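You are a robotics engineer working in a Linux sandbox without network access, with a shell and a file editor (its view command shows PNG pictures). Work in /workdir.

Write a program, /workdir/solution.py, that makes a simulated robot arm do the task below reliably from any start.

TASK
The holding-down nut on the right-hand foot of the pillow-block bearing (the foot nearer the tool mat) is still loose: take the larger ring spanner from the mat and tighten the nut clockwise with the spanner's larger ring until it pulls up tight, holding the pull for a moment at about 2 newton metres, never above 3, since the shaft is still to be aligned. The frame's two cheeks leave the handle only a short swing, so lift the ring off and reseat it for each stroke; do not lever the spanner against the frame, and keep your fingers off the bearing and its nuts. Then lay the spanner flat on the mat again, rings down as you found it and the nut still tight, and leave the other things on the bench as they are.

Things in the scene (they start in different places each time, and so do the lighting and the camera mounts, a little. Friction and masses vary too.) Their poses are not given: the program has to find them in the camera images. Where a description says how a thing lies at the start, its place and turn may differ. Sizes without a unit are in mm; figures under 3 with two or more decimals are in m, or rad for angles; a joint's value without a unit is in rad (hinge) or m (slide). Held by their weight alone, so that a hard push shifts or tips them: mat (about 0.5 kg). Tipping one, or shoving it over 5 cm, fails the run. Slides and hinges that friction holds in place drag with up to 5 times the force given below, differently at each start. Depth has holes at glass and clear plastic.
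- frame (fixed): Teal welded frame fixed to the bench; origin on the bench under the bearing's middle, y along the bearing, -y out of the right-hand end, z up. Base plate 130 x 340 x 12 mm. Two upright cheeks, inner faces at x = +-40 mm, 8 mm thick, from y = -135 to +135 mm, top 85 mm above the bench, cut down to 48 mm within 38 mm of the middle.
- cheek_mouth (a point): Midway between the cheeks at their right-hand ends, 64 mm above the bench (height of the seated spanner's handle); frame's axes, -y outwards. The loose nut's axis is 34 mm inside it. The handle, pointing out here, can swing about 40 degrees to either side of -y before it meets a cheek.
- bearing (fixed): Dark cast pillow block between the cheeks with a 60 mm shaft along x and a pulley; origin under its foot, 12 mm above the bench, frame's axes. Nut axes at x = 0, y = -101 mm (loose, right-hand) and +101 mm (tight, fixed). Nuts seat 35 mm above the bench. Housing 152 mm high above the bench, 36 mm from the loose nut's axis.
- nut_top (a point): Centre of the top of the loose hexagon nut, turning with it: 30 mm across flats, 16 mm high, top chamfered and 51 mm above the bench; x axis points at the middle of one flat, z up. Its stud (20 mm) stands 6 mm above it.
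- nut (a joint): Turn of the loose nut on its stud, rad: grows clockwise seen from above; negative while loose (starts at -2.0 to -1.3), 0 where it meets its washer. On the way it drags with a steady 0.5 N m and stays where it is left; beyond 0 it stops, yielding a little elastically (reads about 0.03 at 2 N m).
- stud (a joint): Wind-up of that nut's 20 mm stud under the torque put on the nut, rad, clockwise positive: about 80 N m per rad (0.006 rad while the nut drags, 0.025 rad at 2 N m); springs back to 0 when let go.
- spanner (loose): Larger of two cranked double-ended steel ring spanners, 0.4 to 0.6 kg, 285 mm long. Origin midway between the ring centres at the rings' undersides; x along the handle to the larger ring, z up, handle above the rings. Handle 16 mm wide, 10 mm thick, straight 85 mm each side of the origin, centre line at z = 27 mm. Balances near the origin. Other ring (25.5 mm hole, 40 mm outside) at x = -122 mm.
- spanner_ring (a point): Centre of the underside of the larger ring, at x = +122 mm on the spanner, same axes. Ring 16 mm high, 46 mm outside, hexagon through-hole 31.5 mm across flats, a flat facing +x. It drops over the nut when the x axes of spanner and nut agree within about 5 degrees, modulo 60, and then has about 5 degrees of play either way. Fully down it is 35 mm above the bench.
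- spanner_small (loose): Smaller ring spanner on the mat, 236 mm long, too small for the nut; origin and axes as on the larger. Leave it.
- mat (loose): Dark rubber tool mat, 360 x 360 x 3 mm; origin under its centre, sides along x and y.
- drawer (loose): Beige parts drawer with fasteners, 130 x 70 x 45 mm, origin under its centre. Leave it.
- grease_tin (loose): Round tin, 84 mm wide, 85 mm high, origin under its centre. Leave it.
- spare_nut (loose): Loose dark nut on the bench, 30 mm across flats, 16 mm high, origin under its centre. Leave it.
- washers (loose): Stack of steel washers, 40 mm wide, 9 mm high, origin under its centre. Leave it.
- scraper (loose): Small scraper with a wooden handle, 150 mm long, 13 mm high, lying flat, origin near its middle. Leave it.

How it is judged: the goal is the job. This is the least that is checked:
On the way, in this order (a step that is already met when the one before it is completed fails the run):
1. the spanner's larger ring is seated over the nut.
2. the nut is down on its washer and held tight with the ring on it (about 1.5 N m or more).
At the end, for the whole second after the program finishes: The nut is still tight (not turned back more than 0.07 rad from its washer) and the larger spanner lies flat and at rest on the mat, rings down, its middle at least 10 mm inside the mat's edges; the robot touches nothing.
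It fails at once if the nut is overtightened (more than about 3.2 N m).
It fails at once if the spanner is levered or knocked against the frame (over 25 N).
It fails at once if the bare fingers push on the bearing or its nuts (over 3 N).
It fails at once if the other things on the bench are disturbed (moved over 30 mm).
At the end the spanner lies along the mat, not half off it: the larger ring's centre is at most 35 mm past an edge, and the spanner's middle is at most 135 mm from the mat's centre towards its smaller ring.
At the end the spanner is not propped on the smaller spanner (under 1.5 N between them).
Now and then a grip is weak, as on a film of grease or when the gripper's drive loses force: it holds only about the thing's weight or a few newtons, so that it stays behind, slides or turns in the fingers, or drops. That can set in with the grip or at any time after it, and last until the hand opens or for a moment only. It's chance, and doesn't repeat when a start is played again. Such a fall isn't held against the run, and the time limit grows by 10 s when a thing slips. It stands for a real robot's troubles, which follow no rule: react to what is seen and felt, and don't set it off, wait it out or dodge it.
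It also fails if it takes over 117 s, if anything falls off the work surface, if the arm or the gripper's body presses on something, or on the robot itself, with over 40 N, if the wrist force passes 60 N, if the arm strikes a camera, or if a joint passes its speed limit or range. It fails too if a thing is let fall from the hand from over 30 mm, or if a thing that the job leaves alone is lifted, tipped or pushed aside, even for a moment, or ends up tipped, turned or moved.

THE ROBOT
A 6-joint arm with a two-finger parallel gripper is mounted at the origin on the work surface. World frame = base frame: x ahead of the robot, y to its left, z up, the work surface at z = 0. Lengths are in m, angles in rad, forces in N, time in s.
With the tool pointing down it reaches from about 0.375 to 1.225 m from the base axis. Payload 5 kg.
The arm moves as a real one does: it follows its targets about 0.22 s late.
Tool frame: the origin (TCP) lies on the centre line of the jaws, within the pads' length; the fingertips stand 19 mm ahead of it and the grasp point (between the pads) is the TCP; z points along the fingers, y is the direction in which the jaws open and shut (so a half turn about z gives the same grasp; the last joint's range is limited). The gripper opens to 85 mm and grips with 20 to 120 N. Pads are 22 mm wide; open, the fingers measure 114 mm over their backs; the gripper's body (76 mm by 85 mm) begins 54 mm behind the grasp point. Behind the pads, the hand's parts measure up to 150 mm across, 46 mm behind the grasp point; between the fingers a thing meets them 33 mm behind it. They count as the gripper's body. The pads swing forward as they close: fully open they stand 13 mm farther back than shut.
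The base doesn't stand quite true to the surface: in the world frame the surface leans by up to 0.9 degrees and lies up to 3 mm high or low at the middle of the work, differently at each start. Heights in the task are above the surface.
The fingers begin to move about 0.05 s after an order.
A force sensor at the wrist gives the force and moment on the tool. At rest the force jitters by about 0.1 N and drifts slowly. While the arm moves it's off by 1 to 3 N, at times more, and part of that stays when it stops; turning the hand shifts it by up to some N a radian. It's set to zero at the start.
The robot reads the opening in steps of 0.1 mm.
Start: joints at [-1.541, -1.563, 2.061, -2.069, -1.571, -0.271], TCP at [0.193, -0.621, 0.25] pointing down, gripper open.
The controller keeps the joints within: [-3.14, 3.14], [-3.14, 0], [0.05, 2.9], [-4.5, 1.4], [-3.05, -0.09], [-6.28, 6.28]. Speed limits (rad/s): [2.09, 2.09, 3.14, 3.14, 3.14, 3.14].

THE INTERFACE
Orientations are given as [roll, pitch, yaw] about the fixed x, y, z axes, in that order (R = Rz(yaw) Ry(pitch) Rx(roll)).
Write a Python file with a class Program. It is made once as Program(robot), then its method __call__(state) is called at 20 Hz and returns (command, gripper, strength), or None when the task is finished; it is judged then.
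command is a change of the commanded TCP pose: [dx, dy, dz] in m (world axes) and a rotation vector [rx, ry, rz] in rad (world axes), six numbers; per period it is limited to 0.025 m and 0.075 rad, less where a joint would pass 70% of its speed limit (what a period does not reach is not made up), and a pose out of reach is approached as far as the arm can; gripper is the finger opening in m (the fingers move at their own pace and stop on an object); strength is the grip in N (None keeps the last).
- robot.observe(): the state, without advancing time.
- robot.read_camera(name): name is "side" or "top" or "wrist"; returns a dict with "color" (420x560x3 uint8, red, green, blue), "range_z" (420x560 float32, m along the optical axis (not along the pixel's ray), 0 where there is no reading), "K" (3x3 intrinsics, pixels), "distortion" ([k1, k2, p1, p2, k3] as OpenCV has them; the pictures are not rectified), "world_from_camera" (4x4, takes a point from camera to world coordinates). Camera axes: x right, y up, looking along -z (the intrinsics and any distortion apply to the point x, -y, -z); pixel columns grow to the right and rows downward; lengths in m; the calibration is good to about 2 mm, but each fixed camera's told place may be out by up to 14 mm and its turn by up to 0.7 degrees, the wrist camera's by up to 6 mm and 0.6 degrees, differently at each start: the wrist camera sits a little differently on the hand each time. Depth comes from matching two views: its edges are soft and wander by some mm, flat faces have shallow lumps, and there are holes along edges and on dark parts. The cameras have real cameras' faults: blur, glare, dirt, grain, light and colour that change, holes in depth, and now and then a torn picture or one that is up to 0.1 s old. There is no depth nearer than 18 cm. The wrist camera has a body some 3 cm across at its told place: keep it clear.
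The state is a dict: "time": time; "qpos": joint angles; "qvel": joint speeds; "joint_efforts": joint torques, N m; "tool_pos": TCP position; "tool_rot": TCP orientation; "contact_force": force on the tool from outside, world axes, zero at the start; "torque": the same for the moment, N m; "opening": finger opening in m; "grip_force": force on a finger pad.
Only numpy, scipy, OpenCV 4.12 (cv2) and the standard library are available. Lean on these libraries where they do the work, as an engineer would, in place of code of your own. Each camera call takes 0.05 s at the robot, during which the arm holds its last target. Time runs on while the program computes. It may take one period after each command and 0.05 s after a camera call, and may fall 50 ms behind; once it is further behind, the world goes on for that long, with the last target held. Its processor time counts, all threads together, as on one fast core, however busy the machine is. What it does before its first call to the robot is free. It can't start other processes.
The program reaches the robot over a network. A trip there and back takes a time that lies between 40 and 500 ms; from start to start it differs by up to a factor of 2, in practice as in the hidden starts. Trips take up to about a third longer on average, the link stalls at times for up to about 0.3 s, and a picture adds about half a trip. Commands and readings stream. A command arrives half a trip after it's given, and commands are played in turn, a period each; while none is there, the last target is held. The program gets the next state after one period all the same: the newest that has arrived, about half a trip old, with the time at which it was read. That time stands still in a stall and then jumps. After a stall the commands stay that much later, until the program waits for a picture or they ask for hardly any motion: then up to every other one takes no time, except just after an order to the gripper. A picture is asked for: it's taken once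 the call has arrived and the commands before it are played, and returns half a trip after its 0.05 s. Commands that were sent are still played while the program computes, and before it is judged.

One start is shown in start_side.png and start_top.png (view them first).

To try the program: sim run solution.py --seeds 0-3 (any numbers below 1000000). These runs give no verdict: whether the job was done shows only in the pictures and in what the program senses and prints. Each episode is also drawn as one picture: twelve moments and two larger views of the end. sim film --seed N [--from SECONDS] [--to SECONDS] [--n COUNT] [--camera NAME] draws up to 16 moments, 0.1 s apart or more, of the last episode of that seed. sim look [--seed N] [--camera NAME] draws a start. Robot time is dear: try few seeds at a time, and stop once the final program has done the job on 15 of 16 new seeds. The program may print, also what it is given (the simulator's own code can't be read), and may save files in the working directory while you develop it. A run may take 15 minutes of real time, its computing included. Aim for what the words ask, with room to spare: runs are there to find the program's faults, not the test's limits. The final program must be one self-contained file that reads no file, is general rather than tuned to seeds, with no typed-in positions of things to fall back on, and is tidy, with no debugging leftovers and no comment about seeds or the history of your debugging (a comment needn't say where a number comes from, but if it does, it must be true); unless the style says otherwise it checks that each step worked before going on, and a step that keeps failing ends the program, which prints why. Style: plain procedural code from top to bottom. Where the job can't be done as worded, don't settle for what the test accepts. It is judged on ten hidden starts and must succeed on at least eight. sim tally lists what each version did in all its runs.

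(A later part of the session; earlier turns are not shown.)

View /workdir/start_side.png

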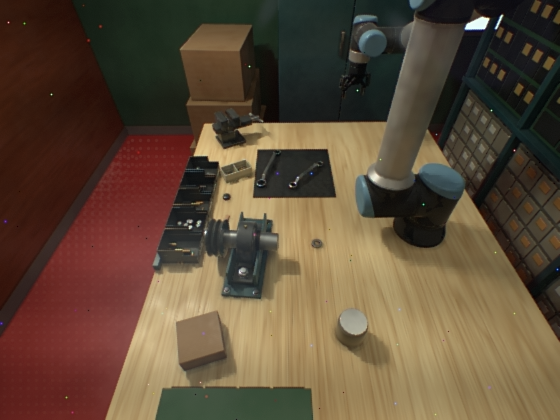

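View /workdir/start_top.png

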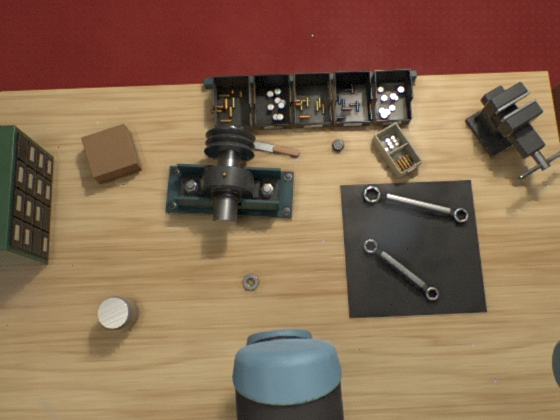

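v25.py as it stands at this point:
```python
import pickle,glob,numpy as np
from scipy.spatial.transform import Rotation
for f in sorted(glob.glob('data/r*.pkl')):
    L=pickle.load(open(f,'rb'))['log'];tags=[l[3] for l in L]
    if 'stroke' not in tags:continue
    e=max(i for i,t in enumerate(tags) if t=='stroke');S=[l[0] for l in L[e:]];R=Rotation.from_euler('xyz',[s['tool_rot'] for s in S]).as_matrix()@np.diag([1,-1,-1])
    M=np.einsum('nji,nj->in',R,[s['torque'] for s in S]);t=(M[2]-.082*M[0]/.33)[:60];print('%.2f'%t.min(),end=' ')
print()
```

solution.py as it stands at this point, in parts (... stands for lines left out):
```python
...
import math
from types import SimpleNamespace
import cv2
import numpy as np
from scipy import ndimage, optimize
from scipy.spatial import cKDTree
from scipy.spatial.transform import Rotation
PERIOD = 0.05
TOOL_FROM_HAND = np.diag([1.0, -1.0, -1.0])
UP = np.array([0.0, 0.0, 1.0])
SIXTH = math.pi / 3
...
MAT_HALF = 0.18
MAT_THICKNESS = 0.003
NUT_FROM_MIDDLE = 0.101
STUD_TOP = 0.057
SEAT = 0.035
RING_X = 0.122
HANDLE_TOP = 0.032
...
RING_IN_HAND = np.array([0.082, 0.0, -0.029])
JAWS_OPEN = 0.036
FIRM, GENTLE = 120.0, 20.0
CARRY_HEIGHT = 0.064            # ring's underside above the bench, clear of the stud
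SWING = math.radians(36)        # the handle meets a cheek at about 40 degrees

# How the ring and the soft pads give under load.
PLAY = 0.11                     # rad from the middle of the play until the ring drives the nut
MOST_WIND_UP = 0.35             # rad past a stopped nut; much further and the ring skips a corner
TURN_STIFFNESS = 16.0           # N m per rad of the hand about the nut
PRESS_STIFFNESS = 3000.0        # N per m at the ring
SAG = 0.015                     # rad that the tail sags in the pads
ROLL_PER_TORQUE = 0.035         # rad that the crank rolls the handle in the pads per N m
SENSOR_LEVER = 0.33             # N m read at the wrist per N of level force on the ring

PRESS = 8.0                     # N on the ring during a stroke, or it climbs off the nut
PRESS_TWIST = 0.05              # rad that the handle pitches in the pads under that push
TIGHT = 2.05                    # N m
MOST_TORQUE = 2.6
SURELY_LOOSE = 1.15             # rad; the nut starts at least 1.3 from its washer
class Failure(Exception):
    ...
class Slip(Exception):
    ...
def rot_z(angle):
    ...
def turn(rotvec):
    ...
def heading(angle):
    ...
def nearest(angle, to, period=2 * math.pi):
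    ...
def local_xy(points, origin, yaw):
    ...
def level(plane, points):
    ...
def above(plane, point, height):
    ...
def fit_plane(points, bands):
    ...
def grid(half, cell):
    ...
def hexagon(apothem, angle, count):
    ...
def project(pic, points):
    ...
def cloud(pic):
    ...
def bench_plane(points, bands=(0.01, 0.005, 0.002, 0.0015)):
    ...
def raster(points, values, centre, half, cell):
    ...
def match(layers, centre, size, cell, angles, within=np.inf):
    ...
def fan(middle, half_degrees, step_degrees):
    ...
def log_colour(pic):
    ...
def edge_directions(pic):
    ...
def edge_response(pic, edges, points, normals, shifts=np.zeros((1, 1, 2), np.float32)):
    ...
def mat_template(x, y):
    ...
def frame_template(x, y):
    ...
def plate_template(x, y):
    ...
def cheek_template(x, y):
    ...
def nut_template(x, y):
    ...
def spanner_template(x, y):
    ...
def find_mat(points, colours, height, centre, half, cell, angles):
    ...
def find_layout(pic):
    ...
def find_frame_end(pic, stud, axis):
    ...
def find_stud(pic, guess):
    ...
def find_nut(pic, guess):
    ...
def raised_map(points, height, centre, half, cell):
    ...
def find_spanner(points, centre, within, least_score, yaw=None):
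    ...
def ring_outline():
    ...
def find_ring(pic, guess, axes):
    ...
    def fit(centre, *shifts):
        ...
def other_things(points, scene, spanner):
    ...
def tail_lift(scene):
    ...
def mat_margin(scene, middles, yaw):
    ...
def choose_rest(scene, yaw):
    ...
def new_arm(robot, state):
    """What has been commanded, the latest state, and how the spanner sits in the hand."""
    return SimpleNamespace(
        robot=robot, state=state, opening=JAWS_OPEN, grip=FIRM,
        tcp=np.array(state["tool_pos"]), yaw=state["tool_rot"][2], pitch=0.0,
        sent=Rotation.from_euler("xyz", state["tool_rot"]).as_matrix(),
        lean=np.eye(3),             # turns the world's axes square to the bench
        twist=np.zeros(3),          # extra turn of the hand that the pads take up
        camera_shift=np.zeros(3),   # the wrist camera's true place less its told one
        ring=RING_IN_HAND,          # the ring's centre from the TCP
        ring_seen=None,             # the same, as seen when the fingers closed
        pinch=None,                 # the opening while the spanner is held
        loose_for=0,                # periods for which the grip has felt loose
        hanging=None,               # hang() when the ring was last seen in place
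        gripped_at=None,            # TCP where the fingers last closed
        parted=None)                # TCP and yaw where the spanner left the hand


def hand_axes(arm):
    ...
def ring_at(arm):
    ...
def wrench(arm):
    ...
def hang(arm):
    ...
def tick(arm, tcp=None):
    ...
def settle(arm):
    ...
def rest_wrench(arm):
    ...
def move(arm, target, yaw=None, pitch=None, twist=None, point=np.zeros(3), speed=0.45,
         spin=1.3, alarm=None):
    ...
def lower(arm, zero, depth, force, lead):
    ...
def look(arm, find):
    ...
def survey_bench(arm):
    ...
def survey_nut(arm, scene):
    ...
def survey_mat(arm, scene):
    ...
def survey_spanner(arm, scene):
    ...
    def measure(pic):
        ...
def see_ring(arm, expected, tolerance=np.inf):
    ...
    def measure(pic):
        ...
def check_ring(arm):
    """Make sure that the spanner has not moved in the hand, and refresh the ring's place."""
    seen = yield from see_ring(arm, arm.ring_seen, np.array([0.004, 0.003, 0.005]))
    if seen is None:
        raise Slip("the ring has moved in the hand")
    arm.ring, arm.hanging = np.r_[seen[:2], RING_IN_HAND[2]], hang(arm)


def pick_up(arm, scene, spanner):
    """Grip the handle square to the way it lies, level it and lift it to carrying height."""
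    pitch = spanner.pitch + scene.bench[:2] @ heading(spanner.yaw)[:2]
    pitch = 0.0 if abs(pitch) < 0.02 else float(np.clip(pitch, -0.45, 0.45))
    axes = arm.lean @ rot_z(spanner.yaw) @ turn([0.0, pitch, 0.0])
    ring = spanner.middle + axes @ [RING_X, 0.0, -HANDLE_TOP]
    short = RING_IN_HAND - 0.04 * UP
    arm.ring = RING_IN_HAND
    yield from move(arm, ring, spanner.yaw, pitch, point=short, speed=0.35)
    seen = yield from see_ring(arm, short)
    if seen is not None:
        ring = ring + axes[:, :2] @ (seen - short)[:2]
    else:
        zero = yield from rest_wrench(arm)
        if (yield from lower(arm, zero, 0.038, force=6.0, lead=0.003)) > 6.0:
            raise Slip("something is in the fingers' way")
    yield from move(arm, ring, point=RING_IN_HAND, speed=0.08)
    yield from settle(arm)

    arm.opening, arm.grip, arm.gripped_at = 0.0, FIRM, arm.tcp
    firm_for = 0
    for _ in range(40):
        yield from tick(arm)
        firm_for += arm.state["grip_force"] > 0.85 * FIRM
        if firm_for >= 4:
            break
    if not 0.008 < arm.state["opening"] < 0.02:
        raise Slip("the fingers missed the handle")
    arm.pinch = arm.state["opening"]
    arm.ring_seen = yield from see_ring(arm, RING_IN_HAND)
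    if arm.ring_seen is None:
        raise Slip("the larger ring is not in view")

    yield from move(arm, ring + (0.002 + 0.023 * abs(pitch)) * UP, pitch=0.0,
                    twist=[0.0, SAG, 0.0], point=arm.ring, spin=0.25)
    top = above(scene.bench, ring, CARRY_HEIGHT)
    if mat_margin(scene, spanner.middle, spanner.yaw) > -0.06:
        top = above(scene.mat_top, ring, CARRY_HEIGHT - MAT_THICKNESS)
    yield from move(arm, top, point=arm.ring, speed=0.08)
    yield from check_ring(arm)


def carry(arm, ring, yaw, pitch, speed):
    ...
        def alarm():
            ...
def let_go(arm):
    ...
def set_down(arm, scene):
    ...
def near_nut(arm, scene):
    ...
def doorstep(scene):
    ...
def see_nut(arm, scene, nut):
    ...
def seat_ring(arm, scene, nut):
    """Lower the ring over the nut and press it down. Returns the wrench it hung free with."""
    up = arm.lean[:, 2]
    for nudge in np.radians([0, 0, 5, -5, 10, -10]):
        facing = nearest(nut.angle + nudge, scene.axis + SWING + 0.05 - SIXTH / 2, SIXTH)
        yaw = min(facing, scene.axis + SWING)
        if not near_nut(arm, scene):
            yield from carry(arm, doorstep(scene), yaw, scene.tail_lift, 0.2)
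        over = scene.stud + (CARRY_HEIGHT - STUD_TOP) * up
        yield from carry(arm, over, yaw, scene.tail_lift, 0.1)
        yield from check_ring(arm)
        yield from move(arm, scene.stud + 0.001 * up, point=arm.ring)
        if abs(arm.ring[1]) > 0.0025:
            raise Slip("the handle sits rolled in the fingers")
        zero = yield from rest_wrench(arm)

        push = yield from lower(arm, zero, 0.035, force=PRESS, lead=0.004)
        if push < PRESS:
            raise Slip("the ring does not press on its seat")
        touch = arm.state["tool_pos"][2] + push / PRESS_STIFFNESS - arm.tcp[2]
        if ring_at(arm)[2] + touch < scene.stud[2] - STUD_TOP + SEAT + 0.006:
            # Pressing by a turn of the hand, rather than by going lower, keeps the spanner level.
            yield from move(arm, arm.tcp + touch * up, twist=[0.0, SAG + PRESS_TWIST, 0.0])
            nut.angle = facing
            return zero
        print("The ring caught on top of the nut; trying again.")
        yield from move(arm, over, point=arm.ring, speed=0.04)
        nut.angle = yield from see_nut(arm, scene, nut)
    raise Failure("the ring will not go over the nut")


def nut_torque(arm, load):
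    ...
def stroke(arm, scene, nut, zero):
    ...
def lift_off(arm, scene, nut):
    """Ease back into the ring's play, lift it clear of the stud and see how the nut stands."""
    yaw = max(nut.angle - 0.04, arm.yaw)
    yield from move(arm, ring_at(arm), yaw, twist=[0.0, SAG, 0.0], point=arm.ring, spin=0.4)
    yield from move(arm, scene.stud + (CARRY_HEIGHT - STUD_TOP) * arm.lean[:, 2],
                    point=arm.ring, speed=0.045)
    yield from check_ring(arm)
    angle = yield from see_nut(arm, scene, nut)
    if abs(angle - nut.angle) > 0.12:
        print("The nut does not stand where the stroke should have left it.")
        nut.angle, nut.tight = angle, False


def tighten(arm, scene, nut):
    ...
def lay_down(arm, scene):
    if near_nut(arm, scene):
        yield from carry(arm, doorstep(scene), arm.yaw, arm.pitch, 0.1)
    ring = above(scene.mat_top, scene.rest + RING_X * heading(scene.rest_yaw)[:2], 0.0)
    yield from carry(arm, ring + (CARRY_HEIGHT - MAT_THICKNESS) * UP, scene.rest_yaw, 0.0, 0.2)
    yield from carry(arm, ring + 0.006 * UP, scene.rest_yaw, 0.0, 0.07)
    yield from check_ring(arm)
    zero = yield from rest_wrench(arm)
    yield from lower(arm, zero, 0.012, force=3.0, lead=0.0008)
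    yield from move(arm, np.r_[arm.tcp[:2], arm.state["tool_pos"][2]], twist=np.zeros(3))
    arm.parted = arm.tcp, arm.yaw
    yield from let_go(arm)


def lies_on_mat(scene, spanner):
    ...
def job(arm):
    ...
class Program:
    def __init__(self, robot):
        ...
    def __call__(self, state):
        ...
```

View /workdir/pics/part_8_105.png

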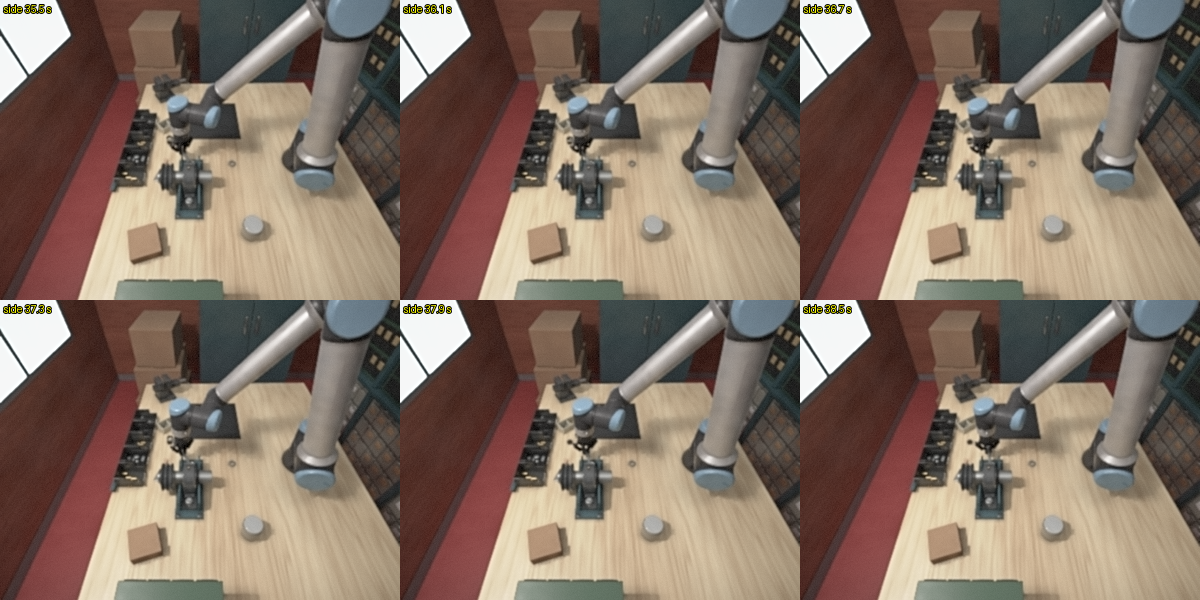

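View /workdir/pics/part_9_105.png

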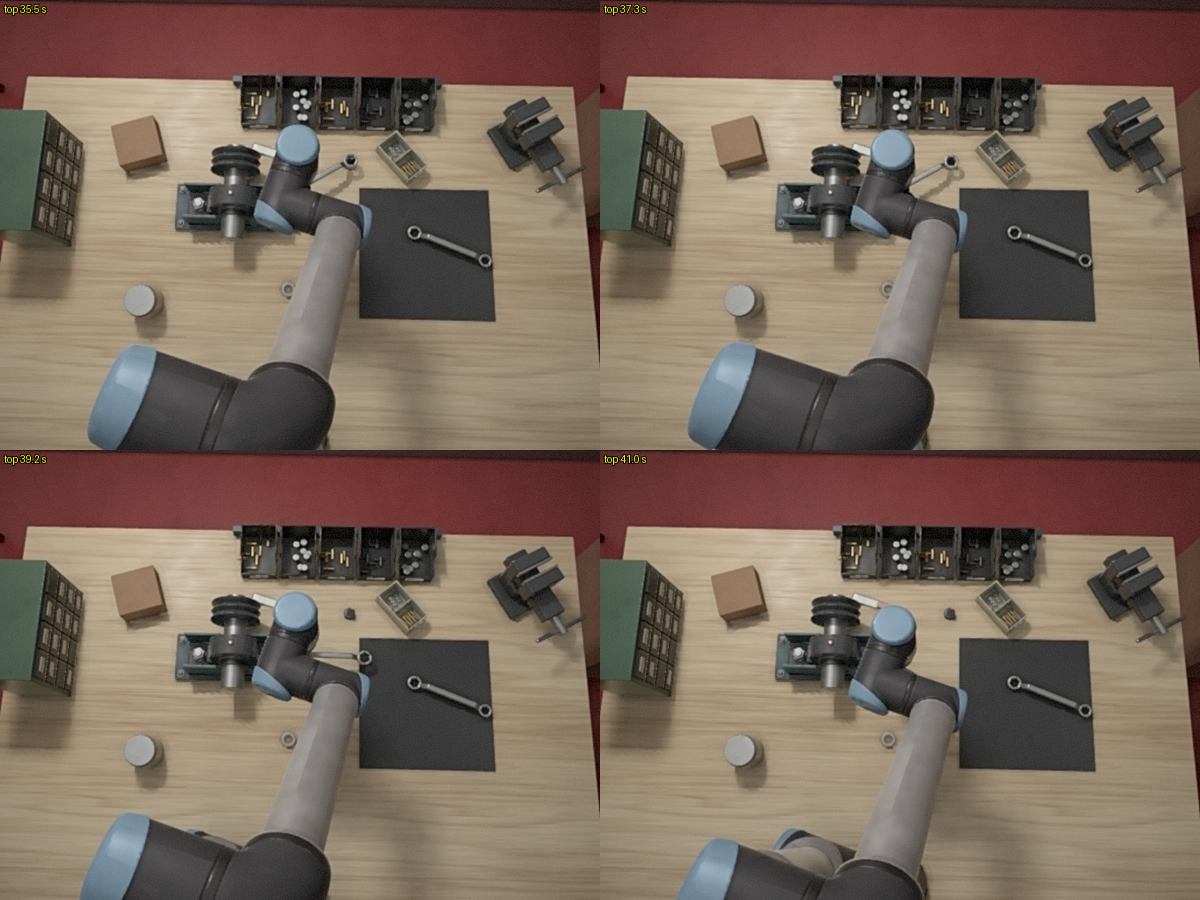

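```bash
cd /workdir && cat > v30.py <<'E'
import pickle,numpy as np,glob,os,sys,re
from scipy.spatial.transform import Rotation
np.set_printoptions(precision=2,suppress=True,linewidth=170)
def W(s):
    R=Rotation.from_euler('xyz',s['tool_rot']).as_matrix()@np.diag([1,-1,-1]);return np.r_[s['contact_force']@R,s['torque']@R]
fs=sorted(glob.glob('data/r*.pkl'),key=os.path.getmtime)[-int(sys.argv[1]):]
for f in fs:
    d=pickle.load(open(f,'rb'));L=d['log'];sc=d.get('scene')
    if sc is None or not hasattr(sc,'tail_lift'):continue
    txt=open(f[:-3]+'txt').read()
    rings=[(float(m[0]),[float(x) for x in m[1].split()]) for m in re.findall(r'([\d.]+) ring [\d.]+ \[([^\]]*)\]',txt)]
    out=[]
    for i in range(1,len(L)):
        if L[i][3]=='stroke' and L[i-1][3]!='stroke':
            z=np.mean([W(l[0]) for l in L[i-45:i-30]],0)
            seg=L[i-30:i+8];P=np.array([W(l[0])-z for l in seg]);H=np.array([l[0]['tool_pos'][2] for l in seg])
            j=np.argmax(P[:,2]>3);k=P[:,2].argmax()
            out.append('h3 %.1f hmin %.1f pk %.0f x %.0f'%((H[j]-sc.stud[2]+.057)*1e3,(H.min()-sc.stud[2]+.057)*1e3,P[k,2],(-P[k,4]-.306*P[k,0])/P[k,2]*1e3))
    print(f,'lift %.3f'%sc.tail_lift,out);print('     z',[r[1][2] for r in rings if r[1][2]>-50],'x',[r[1][0] for r in rings if r[1][2]>-50])
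E
python3 v30.py 22
```

```text
data/r246841.pkl lift 0.000 ['h3 62.1 hmin 59.0 pk 16 x 71', 'h3 61.7 hmin 58.6 pk 15 x 73']
     z [-27.2, -28.7, -27.4, -27.5, -27.5, -27.7, -27.1] x [81.9, 82.4, 82.0, 81.8, 82.3, 82.0, 82.3]
data/r209165.pkl lift 0.000 ['h3 62.1 hmin 59.2 pk 17 x 80', 'h3 62.6 hmin 59.9 pk 14 x 69', 'h3 62.6 hmin 59.9 pk 14 x 72']
     z [-28.1, -29.0, -29.5, -29.5, -29.8, -29.8, -29.7, -29.6, -28.7] x [82.1, 82.2, 81.6, 81.8, 82.1, 81.8, 82.1, 81.9, 82.3]
data/r273871.pkl lift 0.000 ['h3 63.7 hmin 60.6 pk 16 x 67', 'h3 63.5 hmin 60.4 pk 14 x 71']
     z [-29.9, -31.3, -31.4, -30.7, -31.6, -32.0, -30.9] x [81.4, 81.6, 81.6, 81.2, 81.7, 81.6, 81.6]
data/r260945.pkl lift 0.000 ['h3 64.1 hmin 61.2 pk 14 x 76', 'h3 64.1 hmin 61.2 pk 14 x 72']
     z [-30.8, -31.7, -32.3, -31.8, -32.2, -31.9, -31.6] x [82.1, 82.5, 82.5, 82.0, 82.5, 82.1, 82.4]
data/r228961.pkl lift 0.060 ['h3 65.5 hmin 62.7 pk 17 x 82', 'h3 66.4 hmin 63.4 pk 15 x 70', 'h3 66.4 hmin 63.4 pk 16 x 75']
     z [-29.5, -28.8, -27.7, -29.5, -29.1, -29.3, -29.2, -29.2, -28.5, -30.8] x [81.5, 82.6, 82.4, 82.3, 82.3, 82.6, 82.2, 82.6, 82.6, 81.9]
data/r266497.pkl lift 0.000 ['h3 63.6 hmin 61.0 pk 14 x 66', 'h3 63.6 hmin 61.8 pk 12 x 70']
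     z [-29.0, -29.4, -30.7, -29.9, -30.3, -31.3, -31.6, -31.4] x [81.8, 81.8, 82.0, 82.3, 81.9, 82.3, 82.0, 82.5]
data/r237163.pkl lift 0.000 ['h3 63.0 hmin 61.0 pk 12 x 69', 'h3 63.2 hmin 61.1 pk 12 x 65']
     z [-30.1, -31.4, -31.1, -30.9, -31.6, -32.3, -33.3, -32.8, -33.1, -31.5] x [81.9, 82.2, 82.1, 81.9, 82.3, 81.9, 81.8, 82.2, 82.0, 82.4]
data/r247916.pkl lift 0.000 ['h3 63.6 hmin 61.2 pk 12 x 65', 'h3 64.0 hmin 61.6 pk 12 x 75']
     z [-29.9, -30.7, -31.1, -31.1, -35.2, -35.2, -30.8, -30.9, -31.0, -29.7, -30.1, -29.9, -30.6, -30.5] x [81.9, 82.1, 81.8, 81.8, 82.2, 81.9, 81.6, 81.6, 81.7, 82.0, 82.1, 82.3, 82.0, 82.1]
data/r244340.pkl lift 0.000 ['h3 61.7 hmin 59.3 pk 13 x 63', 'h3 61.7 hmin 59.3 pk 13 x 74', 'h3 62.2 hmin 60.2 pk 12 x 65']
     z [-27.8, -27.9, -28.3, -27.9, -28.3, -27.8, -28.6, -28.7, -28.7, -29.4] x [82.0, 81.8, 81.9, 81.5, 82.0, 82.0, 81.8, 81.9, 81.8, 82.2]
data/r238955.pkl lift 0.000 ['h3 64.8 hmin 62.9 pk 14 x 69', 'h3 65.2 hmin 63.3 pk 12 x 69']
     z [-30.3, -30.3, -32.3, -30.8, -31.8, -31.5, -32.1, -31.7, -31.4] x [81.9, 82.1, 82.1, 82.1, 81.8, 81.8, 82.1, 81.6, 82.3]
data/r251206.pkl lift 0.000 ['h3 62.4 hmin 60.0 pk 12 x 75', 'h3 62.4 hmin 60.1 pk 12 x 69']
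     z [-28.7, -29.1, -28.7, -29.8, -29.9, -29.6, -29.8, -28.9] x [81.6, 81.8, 81.7, 81.9, 81.4, 82.0, 81.7, 81.9]
data/r230724.pkl lift 0.000 ['h3 63.5 hmin 61.0 pk 16 x 76', 'h3 67.0 hmin 65.3 pk 22 x -12', 'h3 64.5 hmin 62.2 pk 11 x 76', 'h3 64.4 hmin 62.2 pk 12 x 66']
     z [-25.9, -27.3, -27.9, -28.6, -28.3, -27.6, -28.0, -28.6, -29.0, -28.7, -28.1, -28.3] x [81.7, 81.9, 81.4, 81.6, 82.0, 82.0, 82.0, 82.2, 81.7, 82.1, 81.8, 82.0]
data/r258638.pkl lift 0.000 ['h3 64.3 hmin 61.7 pk 13 x 72', 'h3 64.3 hmin 61.7 pk 13 x 66']
     z [-29.1, -31.2, -30.2, -31.6, -30.0, -31.3, -31.2, -30.1] x [82.1, 82.5, 82.2, 82.0, 82.5, 82.2, 81.8, 82.6]
data/r276274.pkl lift 0.000 ['h3 63.7 hmin 61.4 pk 12 x 69', 'h3 63.6 hmin 61.4 pk 12 x 72']
     z [-31.2, -30.9, -32.3, -31.0, -32.2, -32.7, -32.9, -31.5, -32.7] x [81.1, 81.7, 81.7, 81.1, 81.7, 81.6, 81.6, 81.7, 81.8]
data/r246858.pkl lift 0.036 ['h3 64.8 hmin 62.5 pk 11 x 72', 'h3 64.5 hmin 62.3 pk 11 x 69']
     z [-29.9, -29.8, -30.2, -29.8, -29.9, -30.1, -29.7, -29.5, -29.4] x [82.2, 82.0, 82.0, 82.0, 81.8, 82.2, 81.9, 82.1, 82.0]
data/r270448.pkl lift 0.000 ['h3 62.4 hmin 59.8 pk 14 x 70', 'h3 62.2 hmin 59.8 pk 12 x 72', 'h3 62.3 hmin 59.9 pk 12 x 71']
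     z [-29.4, -29.0, -30.2, -30.6, -30.8, -29.2, -30.8, -29.3, -30.4, -29.9] x [82.3, 82.3, 81.8, 82.0, 81.9, 82.4, 82.0, 82.4, 82.0, 82.3]
data/r224264.pkl lift 0.000 ['h3 64.7 hmin 62.4 pk 12 x 68', 'h3 65.2 hmin 63.2 pk 11 x 55', 'h3 64.4 hmin 62.4 pk 12 x 66']
     z [-29.8, -32.1, -32.3, -31.6, -31.3, -31.1, -32.2, -33.1, -31.8, -31.4] x [81.9, 82.2, 81.7, 82.2, 82.1, 82.0, 82.0, 82.1, 82.1, 82.3]
data/r259250.pkl lift 0.000 ['h3 62.5 hmin 61.1 pk 48 x 0', 'h3 62.5 hmin 61.2 pk 43 x -1']
     z [-31.6, -31.4, -32.4, -29.0, -28.7, -30.3, -28.9, -29.1, -32.8] x [81.6, 81.7, 82.1, 83.0, 83.0, 83.0, 83.2, 82.9, 82.6]
data/r235147.pkl lift 0.000 ['h3 62.1 hmin 59.8 pk 14 x 76', 'h3 63.1 hmin 60.3 pk 13 x 70', 'h3 62.7 hmin 60.5 pk 12 x 63']
     z [-29.4, -29.0, -29.7, -29.0, -29.1, -28.9, -29.1, -29.5, -29.5] x [82.1, 82.0, 81.7, 81.5, 81.9, 81.4, 81.9, 81.8, 82.3]
data/r247241.pkl lift 0.000 ['h3 64.8 hmin 62.5 pk 15 x 72', 'h3 64.6 hmin 62.5 pk 12 x 65', 'h3 64.5 hmin 62.4 pk 13 x 61']
     z [-32.8, -34.3, -33.3, -33.6, -33.6, -33.4, -34.2, -33.8, -33.2] x [81.8, 82.0, 81.4, 81.6, 81.9, 81.5, 81.8, 81.5, 81.8]
```

```bash
cd /workdir && python3 - <<'E'
import pickle,numpy as np,cv2
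from scipy.spatial.transform import Rotation
np.set_printoptions(precision=2,suppress=True,linewidth=170)
d=pickle.load(open('data/r259250.pkl','rb'))
L=d['log'];sc=d['scene']
def W(s):
    R=Rotation.from_euler('xyz',s['tool_rot']).as_matrix()@np.diag([1,-1,-1]);return np.r_[s['contact_force']@R,s['torque']@R]
for l in L:
    s=l[0];p=np.array(s['tool_pos'])
    if 66.6<s['time']<67.7 or 70.3<s['time']<71.3 or 30.2<s['time']<31: print('%.3f'%s['time'],W(s),'%.1f'%((p[2]-p[:2]@sc.mat_top[:2]-sc.mat_top[2])*1e3),'%.1f %.1f'%(s['opening']*1e3,s['grip_force']))
print([p[0] for p in d['pics']])
ims=[cv2.putText(p[1]['color'][...,::-1].copy(),p[0],(5,20),0,.7,(0,255,255),2) for p in d['pics'] if p[0] in('pick_up 26','pick_up 29','carry 32','seat_ring 33','lift_off 43','lay_down 68')][:6]
while len(ims)<6: ims.append(ims[0]*0)
cv2.imwrite('m.png',np.vstack([np.hstack(ims[:3]),np.hstack(ims[3:])]))
E
```

View /workdir/m.png

```text
30.250 [-7.42  4.97 -4.9  -0.18 -0.37  0.02] 89.3 13.2 117.2
30.292 [-4.44  3.9  -4.41 -0.2  -0.4   0.05] 89.3 13.2 117.2
30.342 [-5.26  3.32 -6.5  -0.21 -0.41  0.06] 89.2 13.2 117.2
30.400 [-5.68  2.92 -4.78 -0.24 -0.39  0.05] 89.2 13.2 117.2
30.442 [-5.66  3.31 -6.26 -0.25 -0.39  0.03] 89.3 13.2 117.2
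30.500 [-4.71  3.98 -4.77 -0.27 -0.42  0.06] 89.2 13.2 117.2
30.550 [-6.31  5.17 -3.7  -0.29 -0.42  0.07] 89.2 13.2 117.2
30.592 [-6.83  3.91 -5.52 -0.29 -0.42  0.08] 89.1 13.2 117.2
30.650 [-5.37  2.66 -5.36 -0.31 -0.41  0.07] 89.1 13.2 117.2
30.692 [-5.75  3.28 -4.79 -0.27 -0.39  0.07] 89.1 13.2 117.2
30.742 [-5.97  4.12 -5.45 -0.2  -0.37  0.06] 89.1 13.2 117.2
30.800 [-5.14  5.09 -4.8  -0.16 -0.31  0.07] 89.1 13.2 117.2
30.842 [-5.79  4.4  -5.55 -0.12 -0.3   0.05] 89.0 13.2 117.2
30.900 [-5.61  4.38 -6.34 -0.11 -0.31  0.06] 89.1 13.2 117.2
30.950 [-5.4   4.19 -6.45 -0.1  -0.3   0.06] 89.0 13.2 117.2
66.608 [-6.78  1.23 -4.9  -0.05 -0.36 -0.07] 82.0 12.9 120.3
66.667 [-6.25  0.61 -5.76 -0.05 -0.39 -0.06] 79.1 12.9 120.3
66.717 [-6.1   0.56 -5.01 -0.05 -0.38 -0.07] 76.4 12.9 120.3
66.767 [-6.83  0.52 -4.74 -0.04 -0.38 -0.08] 73.5 12.9 120.3
66.817 [-6.42  0.83 -4.38 -0.05 -0.4  -0.08] 70.4 12.9 120.3
66.867 [-6.21  1.21 -5.01 -0.04 -0.38 -0.08] 67.2 12.9 120.3
66.908 [-6.52  0.74 -5.81 -0.05 -0.39 -0.08] 64.5 12.9 120.3
66.967 [-6.69  1.05 -4.46 -0.05 -0.37 -0.08] 60.6 12.9 120.3
67.008 [-6.81  1.29 -4.88 -0.06 -0.38 -0.07] 57.9 12.9 120.3
67.058 [-7.59  1.61 -5.85 -0.05 -0.39 -0.07] 54.6 12.9 120.3
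67.117 [-6.33  1.48 -5.42 -0.05 -0.39 -0.08] 51.0 12.9 120.3
67.158 [-7.09  1.75 -5.45 -0.06 -0.39 -0.08] 48.5 12.9 120.3
67.217 [-7.12  1.74 -5.41 -0.05 -0.4  -0.07] 45.3 12.9 120.3
67.258 [-6.02  1.08 -5.65 -0.05 -0.4  -0.09] 43.2 12.9 120.3
67.317 [-6.63  1.22 -5.31 -0.03 -0.29 -0.07] 40.7 12.9 120.2
67.358 [-5.86  1.21 -4.1  -0.04 -0.18 -0.08] 39.2 12.9 120.3
67.408 [-5.71  1.52 -2.9  -0.03 -0.06 -0.09] 37.7 12.9 120.4
67.458 [-5.73  1.55 -2.24 -0.04 -0.   -0.09] 36.6 12.9 120.4
67.508 [-5.97  1.55 -2.02 -0.02  0.04 -0.1 ] 35.9 12.9 120.5
67.567 [-5.77  1.46 -1.5  -0.02  0.06 -0.09] 35.4 12.9 120.5
67.617 [-5.76  1.09 -1.49 -0.01  0.07 -0.11] 35.2 12.9 120.5
70.308 [-5.1   1.27  0.44 -0.02  0.2  -0.09] 32.0 12.9 120.9
70.367 [-4.99  1.51 -0.   -0.02  0.23 -0.09] 32.0 12.9 120.9
70.408 [-5.3   1.73  0.05 -0.02  0.25 -0.1 ] 31.9 12.9 120.9
70.467 [-5.25  1.65  0.27 -0.04  0.23 -0.1 ] 31.9 12.9 120.9
70.517 [-5.53  1.57  0.44 -0.05  0.24 -0.1 ] 31.9 12.9 120.9
70.567 [-5.23  1.56  0.37 -0.01  0.23 -0.11] 31.8 12.9 120.9
70.608 [-5.24  2.05  1.82  0.07  0.24 -0.09] 31.8 12.9 121.1
70.667 [-5.17  2.11  3.01  0.17  0.22 -0.1 ] 31.8 12.9 121.2
70.717 [-5.21  2.26  3.72  0.24  0.2  -0.11] 31.8 12.9 121.3
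70.767 [-5.08  2.42  4.65  0.29  0.19 -0.12] 31.8 12.9 121.3
70.817 [-5.12  2.56  4.97  0.31  0.17 -0.09] 31.8 12.9 121.4
70.867 [-4.97  2.84  5.27  0.35  0.17 -0.1 ] 31.8 12.9 121.5
70.917 [-4.78  2.93  5.71  0.34  0.07 -0.09] 31.8 12.9 121.5
70.967 [-4.39  2.49  5.38  0.25  0.08 -0.11] 31.8 12.9 121.5
71.008 [-4.86  2.26  4.28  0.22  0.16 -0.1 ] 31.8 12.9 121.5
71.067 [-5.75  1.61  2.13 -0.    0.43 -0.12] 31.8 12.9 121.2
71.108 [-6.3   1.37  1.   -0.05  0.64 -0.1 ] 31.8 12.9 121.1
71.167 [-6.41  1.53  1.29 -0.07  0.7  -0.07] 31.8 12.9 121.1
71.208 [-5.42  0.31 -0.71 -0.15 -0.09 -0.08] 31.8 15.4 27.8
71.258 [-6.53  1.51 -0.24 -0.03 -0.18 -0.07] 31.8 22.5 0.0
['survey_bench 0', 'survey_nut 4', 'survey_nut 6', 'survey_nut 8', 'survey_nut 9', 'survey_mat 12', 'survey_mat 13', 'pick_up 16', 'pick_up 18', 'survey_spanner 21', 'pick_up 24', 'pick_up 26', 'pick_up 29', 'carry 32', 'seat_ring 33', 'lift_off 43', 'lift_off 44', 'seat_ring 47', 'lift_off 62', 'lift_off 62', 'lay_down 68', 'survey_spanner 74']
```

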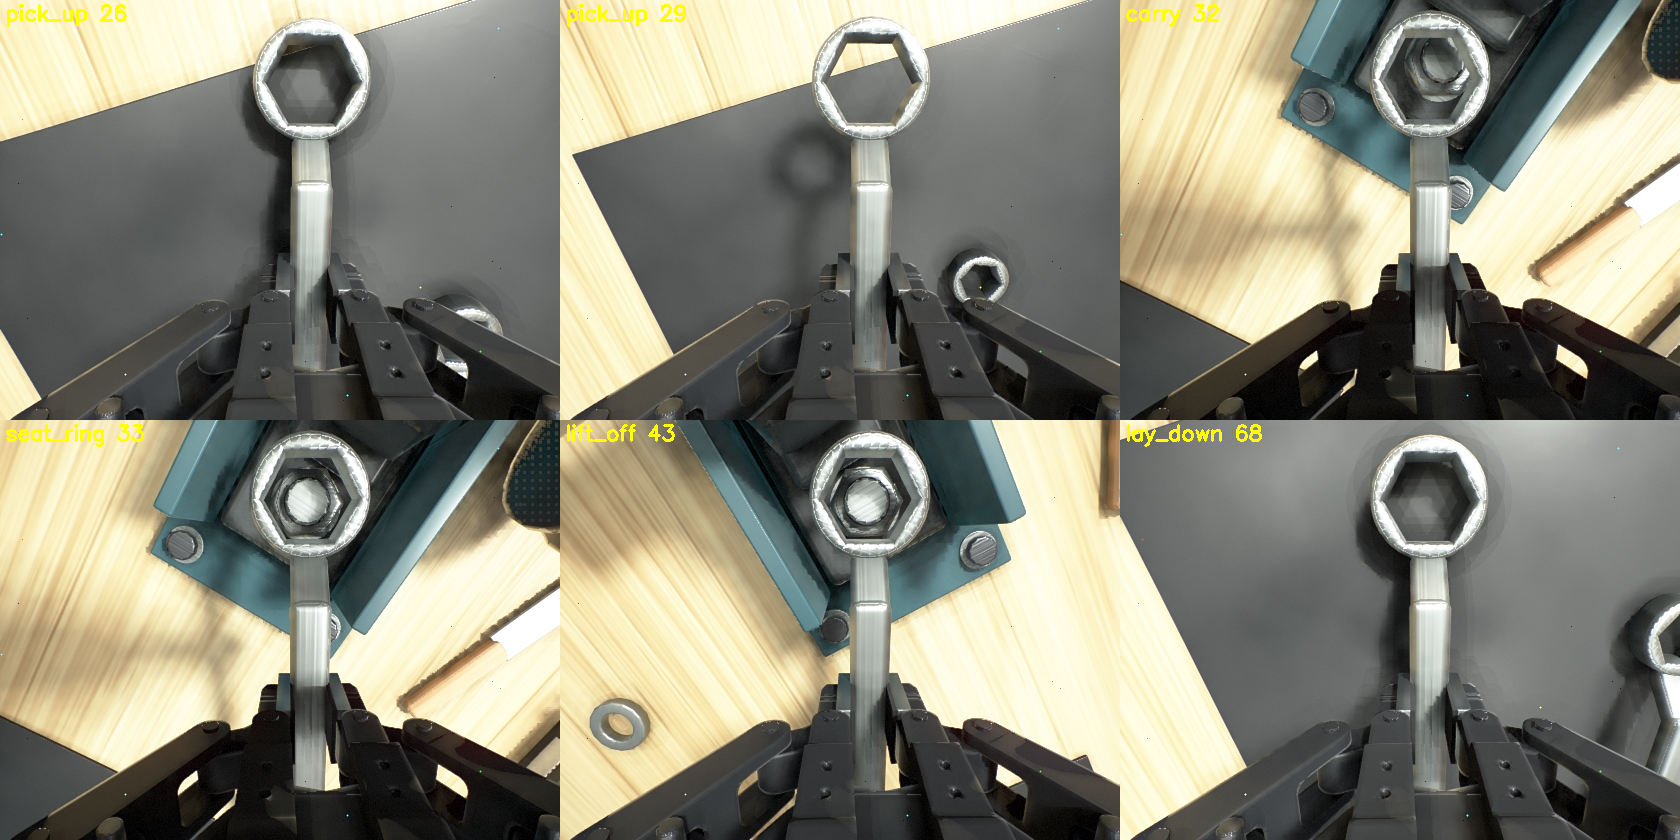

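```bash
cd /workdir && cat > v31.py <<'E'
import pickle,numpy as np,glob,os,sys,re
from scipy.spatial.transform import Rotation
np.set_printoptions(precision=1,suppress=True,linewidth=170)
def W(s):
    R=Rotation.from_euler('xyz',s['tool_rot']).as_matrix()@np.diag([1,-1,-1]);return np.r_[s['contact_force']@R,s['torque']@R]
fs=sorted(glob.glob('data/r*.pkl'),key=os.path.getmtime)[-int(sys.argv[1]):]
for f in fs:
    d=pickle.load(open(f,'rb'));L=d['log'];sc=d.get('scene')
    if sc is None or not hasattr(sc,'tail_lift'):continue
    txt=open(f[:-3]+'txt').read()
    rings=np.array([[float(x) for x in m[1].split()] for m in re.findall(r'([\d.]+) ring [\d.]+ \[([^\]]*)\]',txt)])
    P=[p[1] for p in d['pics'] if 'ring' in p[1] and p[1]['ring'][2] is not None]
    g,ax,r=P[-1]['ring'];ray=(r-P[-1]['world_from_camera'][:3,3])@ax
    k=-ray[0]/ray[2]
    out=[];ref=None
    for r in rings:
        if r[2]<-50: ref=None;out.append('|');continue
        if ref is None: ref=r;continue
        e=r-ref;out.append('%.0f/%.0f'%((e[0]+k*e[2])/(29+82*k)*1e3,e[2]/82*1e3))
    print(f[5:-4],'ray',ray*1e3,' '.join(out))
E
python3 v31.py 22
```

```text
r246841 ray [  10.8   -3.1 -148.8] | 11/-18 2/-2 -3/-4 11/-4 2/-6 12/1
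r209165 ray [  10.8   -3.4 -150.5] | 1/-11 -17/-17 -11/-17 -4/-21 -12/-21 -3/-20 -9/-18 4/-7
r273871 ray [  10.2   -2.9 -152.6] | 3/-17 3/-18 -7/-10 5/-21 2/-26 4/-12
r260945 ray [  10.9   -2.9 -153.2] | 10/-11 8/-18 -5/-12 9/-17 -2/-13 7/-10
r228961 ray [  10.6   -3.3 -152.6] | 33/9 30/22 23/0 24/5 32/2 21/4 32/4 34/12 9/-16
r266497 ray [  11.1   -3.5 -153.1] | -1/-5 2/-21 | -12/-5 -3/-17 -12/-21 3/-18
r237163 ray [  10.9   -3.3 -153.2] | 6/-16 | | 10/-9 -3/-17 -8/-29 5/-23 -2/-27 13/-7
r247916 ray [  10.7   -3.8 -152.3] | 4/-10 -5/-15 -5/-15 | -9/0 -8/54 -9/52 -6/51 | 2/-5 8/-2 -2/-11 1/-10
r244340 ray [  10.8   -3.4 -151.1] | -6/-1 -4/-6 -15/-1 -1/-6 | -7/-10 -5/-11 -8/-11 2/-20
r238955 ray [  10.8   -2.8 -153.1] | 6/0 | 3/18 -8/6 -7/10 0/2 -13/7 8/11
r251206 ray [  10.4   -3.5 -150.7] | | -2/5 1/-9 -13/-10 5/-6 -4/-9 3/2
r230724 ray [  10.6   -3.4 -150.1] | 3/-17 -13/-24 -8/-33 4/-29 | -1/-5 4/-12 -11/-17 1/-13 -7/-6 -1/-9
r258638 ray [  11.    -3.5 -151.8] | 7/-26 1/-13 -8/-30 10/-11 | -11/1 14/15
r276274 ray [  10.4   -3.2 -154.5] | 18/4 15/-13 0/2 15/-12 12/-18 | 6/17 6/2
r246858 ray [  10.6   -3.6 -151.1] | -6/1 -6/-4 -6/1 -12/0 -0/-2 -8/2 -2/5 -5/6
r270448 ray [  10.8   -3.5 -151.6] | 1/5 -16/-10 -11/-15 -14/-17 3/2 -11/-17 3/1 -11/-12 -1/-6
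r224264 ray [  10.9   -2.9 -153.2] | 4/-28 -11/-30 | -2/4 -5/6 -7/-7 -6/-18 -3/-2 3/2
r259250 ray [  11.2   -3.6 -154.7] | | 9/-12 42/29 43/33 39/13 48/30 39/28 23/-17
r235147 ray [  10.8   -3.  -151.1] | -2/5 -12/-4 -16/5 -5/4 -19/6 -5/4 -9/-1 6/-1
r247241 ray [  10.4   -3.3 -154.9] | 3/-18 -13/-6 -7/-10 1/-10 -10/-7 -3/-17 -11/-12 -1/-5
```

```bash
cd /workdir && cp solution.py v18.py && python3 - <<'E'
s=open('solution.py').read()
def rep(a,b):
    global s
    assert s.count(a)==1,a
    s=s.replace(a,b)
rep('''    """Make sure that the spanner has not moved in the hand, and refresh the ring's place."""
    seen = yield from see_ring(arm, arm.ring_seen, np.array([0.004, 0.003, 0.005]))
    if seen is None:
        raise Slip("the ring has moved in the hand")
    arm.ring, arm.hanging = np.r_[seen[:2], RING_IN_HAND[2]], hang(arm)
''','''    """Make sure that the spanner is still in place in the hand, and refresh the ring's place.

    A tail that has drooped a little shows as a ring further forward and up, and is raised again.
    """
    while arm.sag < MOST_SAG:
        seen = yield from see_ring(arm, arm.ring_seen, np.array([0.004, 0.003, 0.005]))
        if seen is None:
            raise Slip("the ring has moved in the hand")
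        arm.ring, arm.hanging = np.r_[seen[:2], RING_IN_HAND[2]], hang(arm)
        forward, _, up = seen - arm.ring_seen
        droop = (up / RING_IN_HAND[0] - forward / RING_IN_HAND[2]) / 2
        if droop < 0.02:
            return
        arm.sag += droop
        yield from move(arm, arm.tcp, twist=[0.0, arm.sag, 0.0])
    raise Slip("the tail keeps drooping")
''')
rep('''SAG = 0.015                     # rad that the tail sags in the pads
''','''SAG, MOST_SAG = 0.015, 0.11     # rad that the tail sags in the pads
''')
rep('''        camera_shift=np.zeros(3), ''','''        sag=SAG,                    # the part of it that holds the tail level
        camera_shift=np.zeros(3), ''')
rep("    arm.ring = RING_IN_HAND\n","    arm.ring, arm.sag = RING_IN_HAND, SAG\n")
rep("twist=[0.0, SAG + PRESS_TWIST, 0.0]","twist=[0.0, arm.sag + PRESS_TWIST, 0.0]")
rep("twist=[0.0, SAG, 0.0], point=arm.ring, spin=0.4","twist=[0.0, arm.sag, 0.0], point=arm.ring, spin=0.4")
rep('''arm.state["tool_pos"][2]], twist=np.zeros(3))''','''arm.state["tool_pos"][2]],
                    twist=[0.0, arm.sag - SAG, 0.0])''')
rep("force=PRESS, lead=0.004","force=PRESS, lead=0.003")
open('solution.py','w').write(s)
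E
awk 'length>100' solution.py; cat inj_tail.py; grep -n "lift\|seed" data/r228961.txt | head -3
```

```text

# id: (tag, occurrence, delay, opening, seconds (None: until the hand opens), hide from the program)
PLAN=PLAN_HERE
IN=dict(t=None,over=False,last=None,n=0,tag=None,t0=0)
_P2=Program
class Program(_P2):
    def __call__(s,st):
        plan=PLAN.get(int(abs(DB['pics'][0][1]['world_from_camera'][0,3]*1e6))) if DB['pics'] else None
        if plan is None: return super().__call__(st)
        tag,occ,delay,op,dur,hide=plan
        if IN['t'] is None: IN['last']=st
        elif hide and DB['arm'].opening==0 and st['opening']>.01 and not IN.get('opened'):
            st=dict(st,opening=IN['last']['opening'],grip_force=IN['last']['grip_force'])
        out=super().__call__(st)
        if out is None:return None
        starts=[float(e.split()[0]) for e in DB['ev'] if e.endswith('> '+tag)]
        if IN['t'] is None and len(starts)>=occ and st['time']>starts[occ-1]+delay and DB['arm'].pinch: IN['t']=st['time'];print('INJECT',st['time'],plan)
        if IN['t'] is not None and not IN['over']:
            if out[1]>.02: IN['opened']=True
            if out[1]>.02 or (dur and st['time']>IN['t']+dur): IN['over']=True
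            else: out=(out[0],op,20.)
        return out
23:32.5 > lift_off
31:49.2 > lift_off
39:67.6 > lift_off
```

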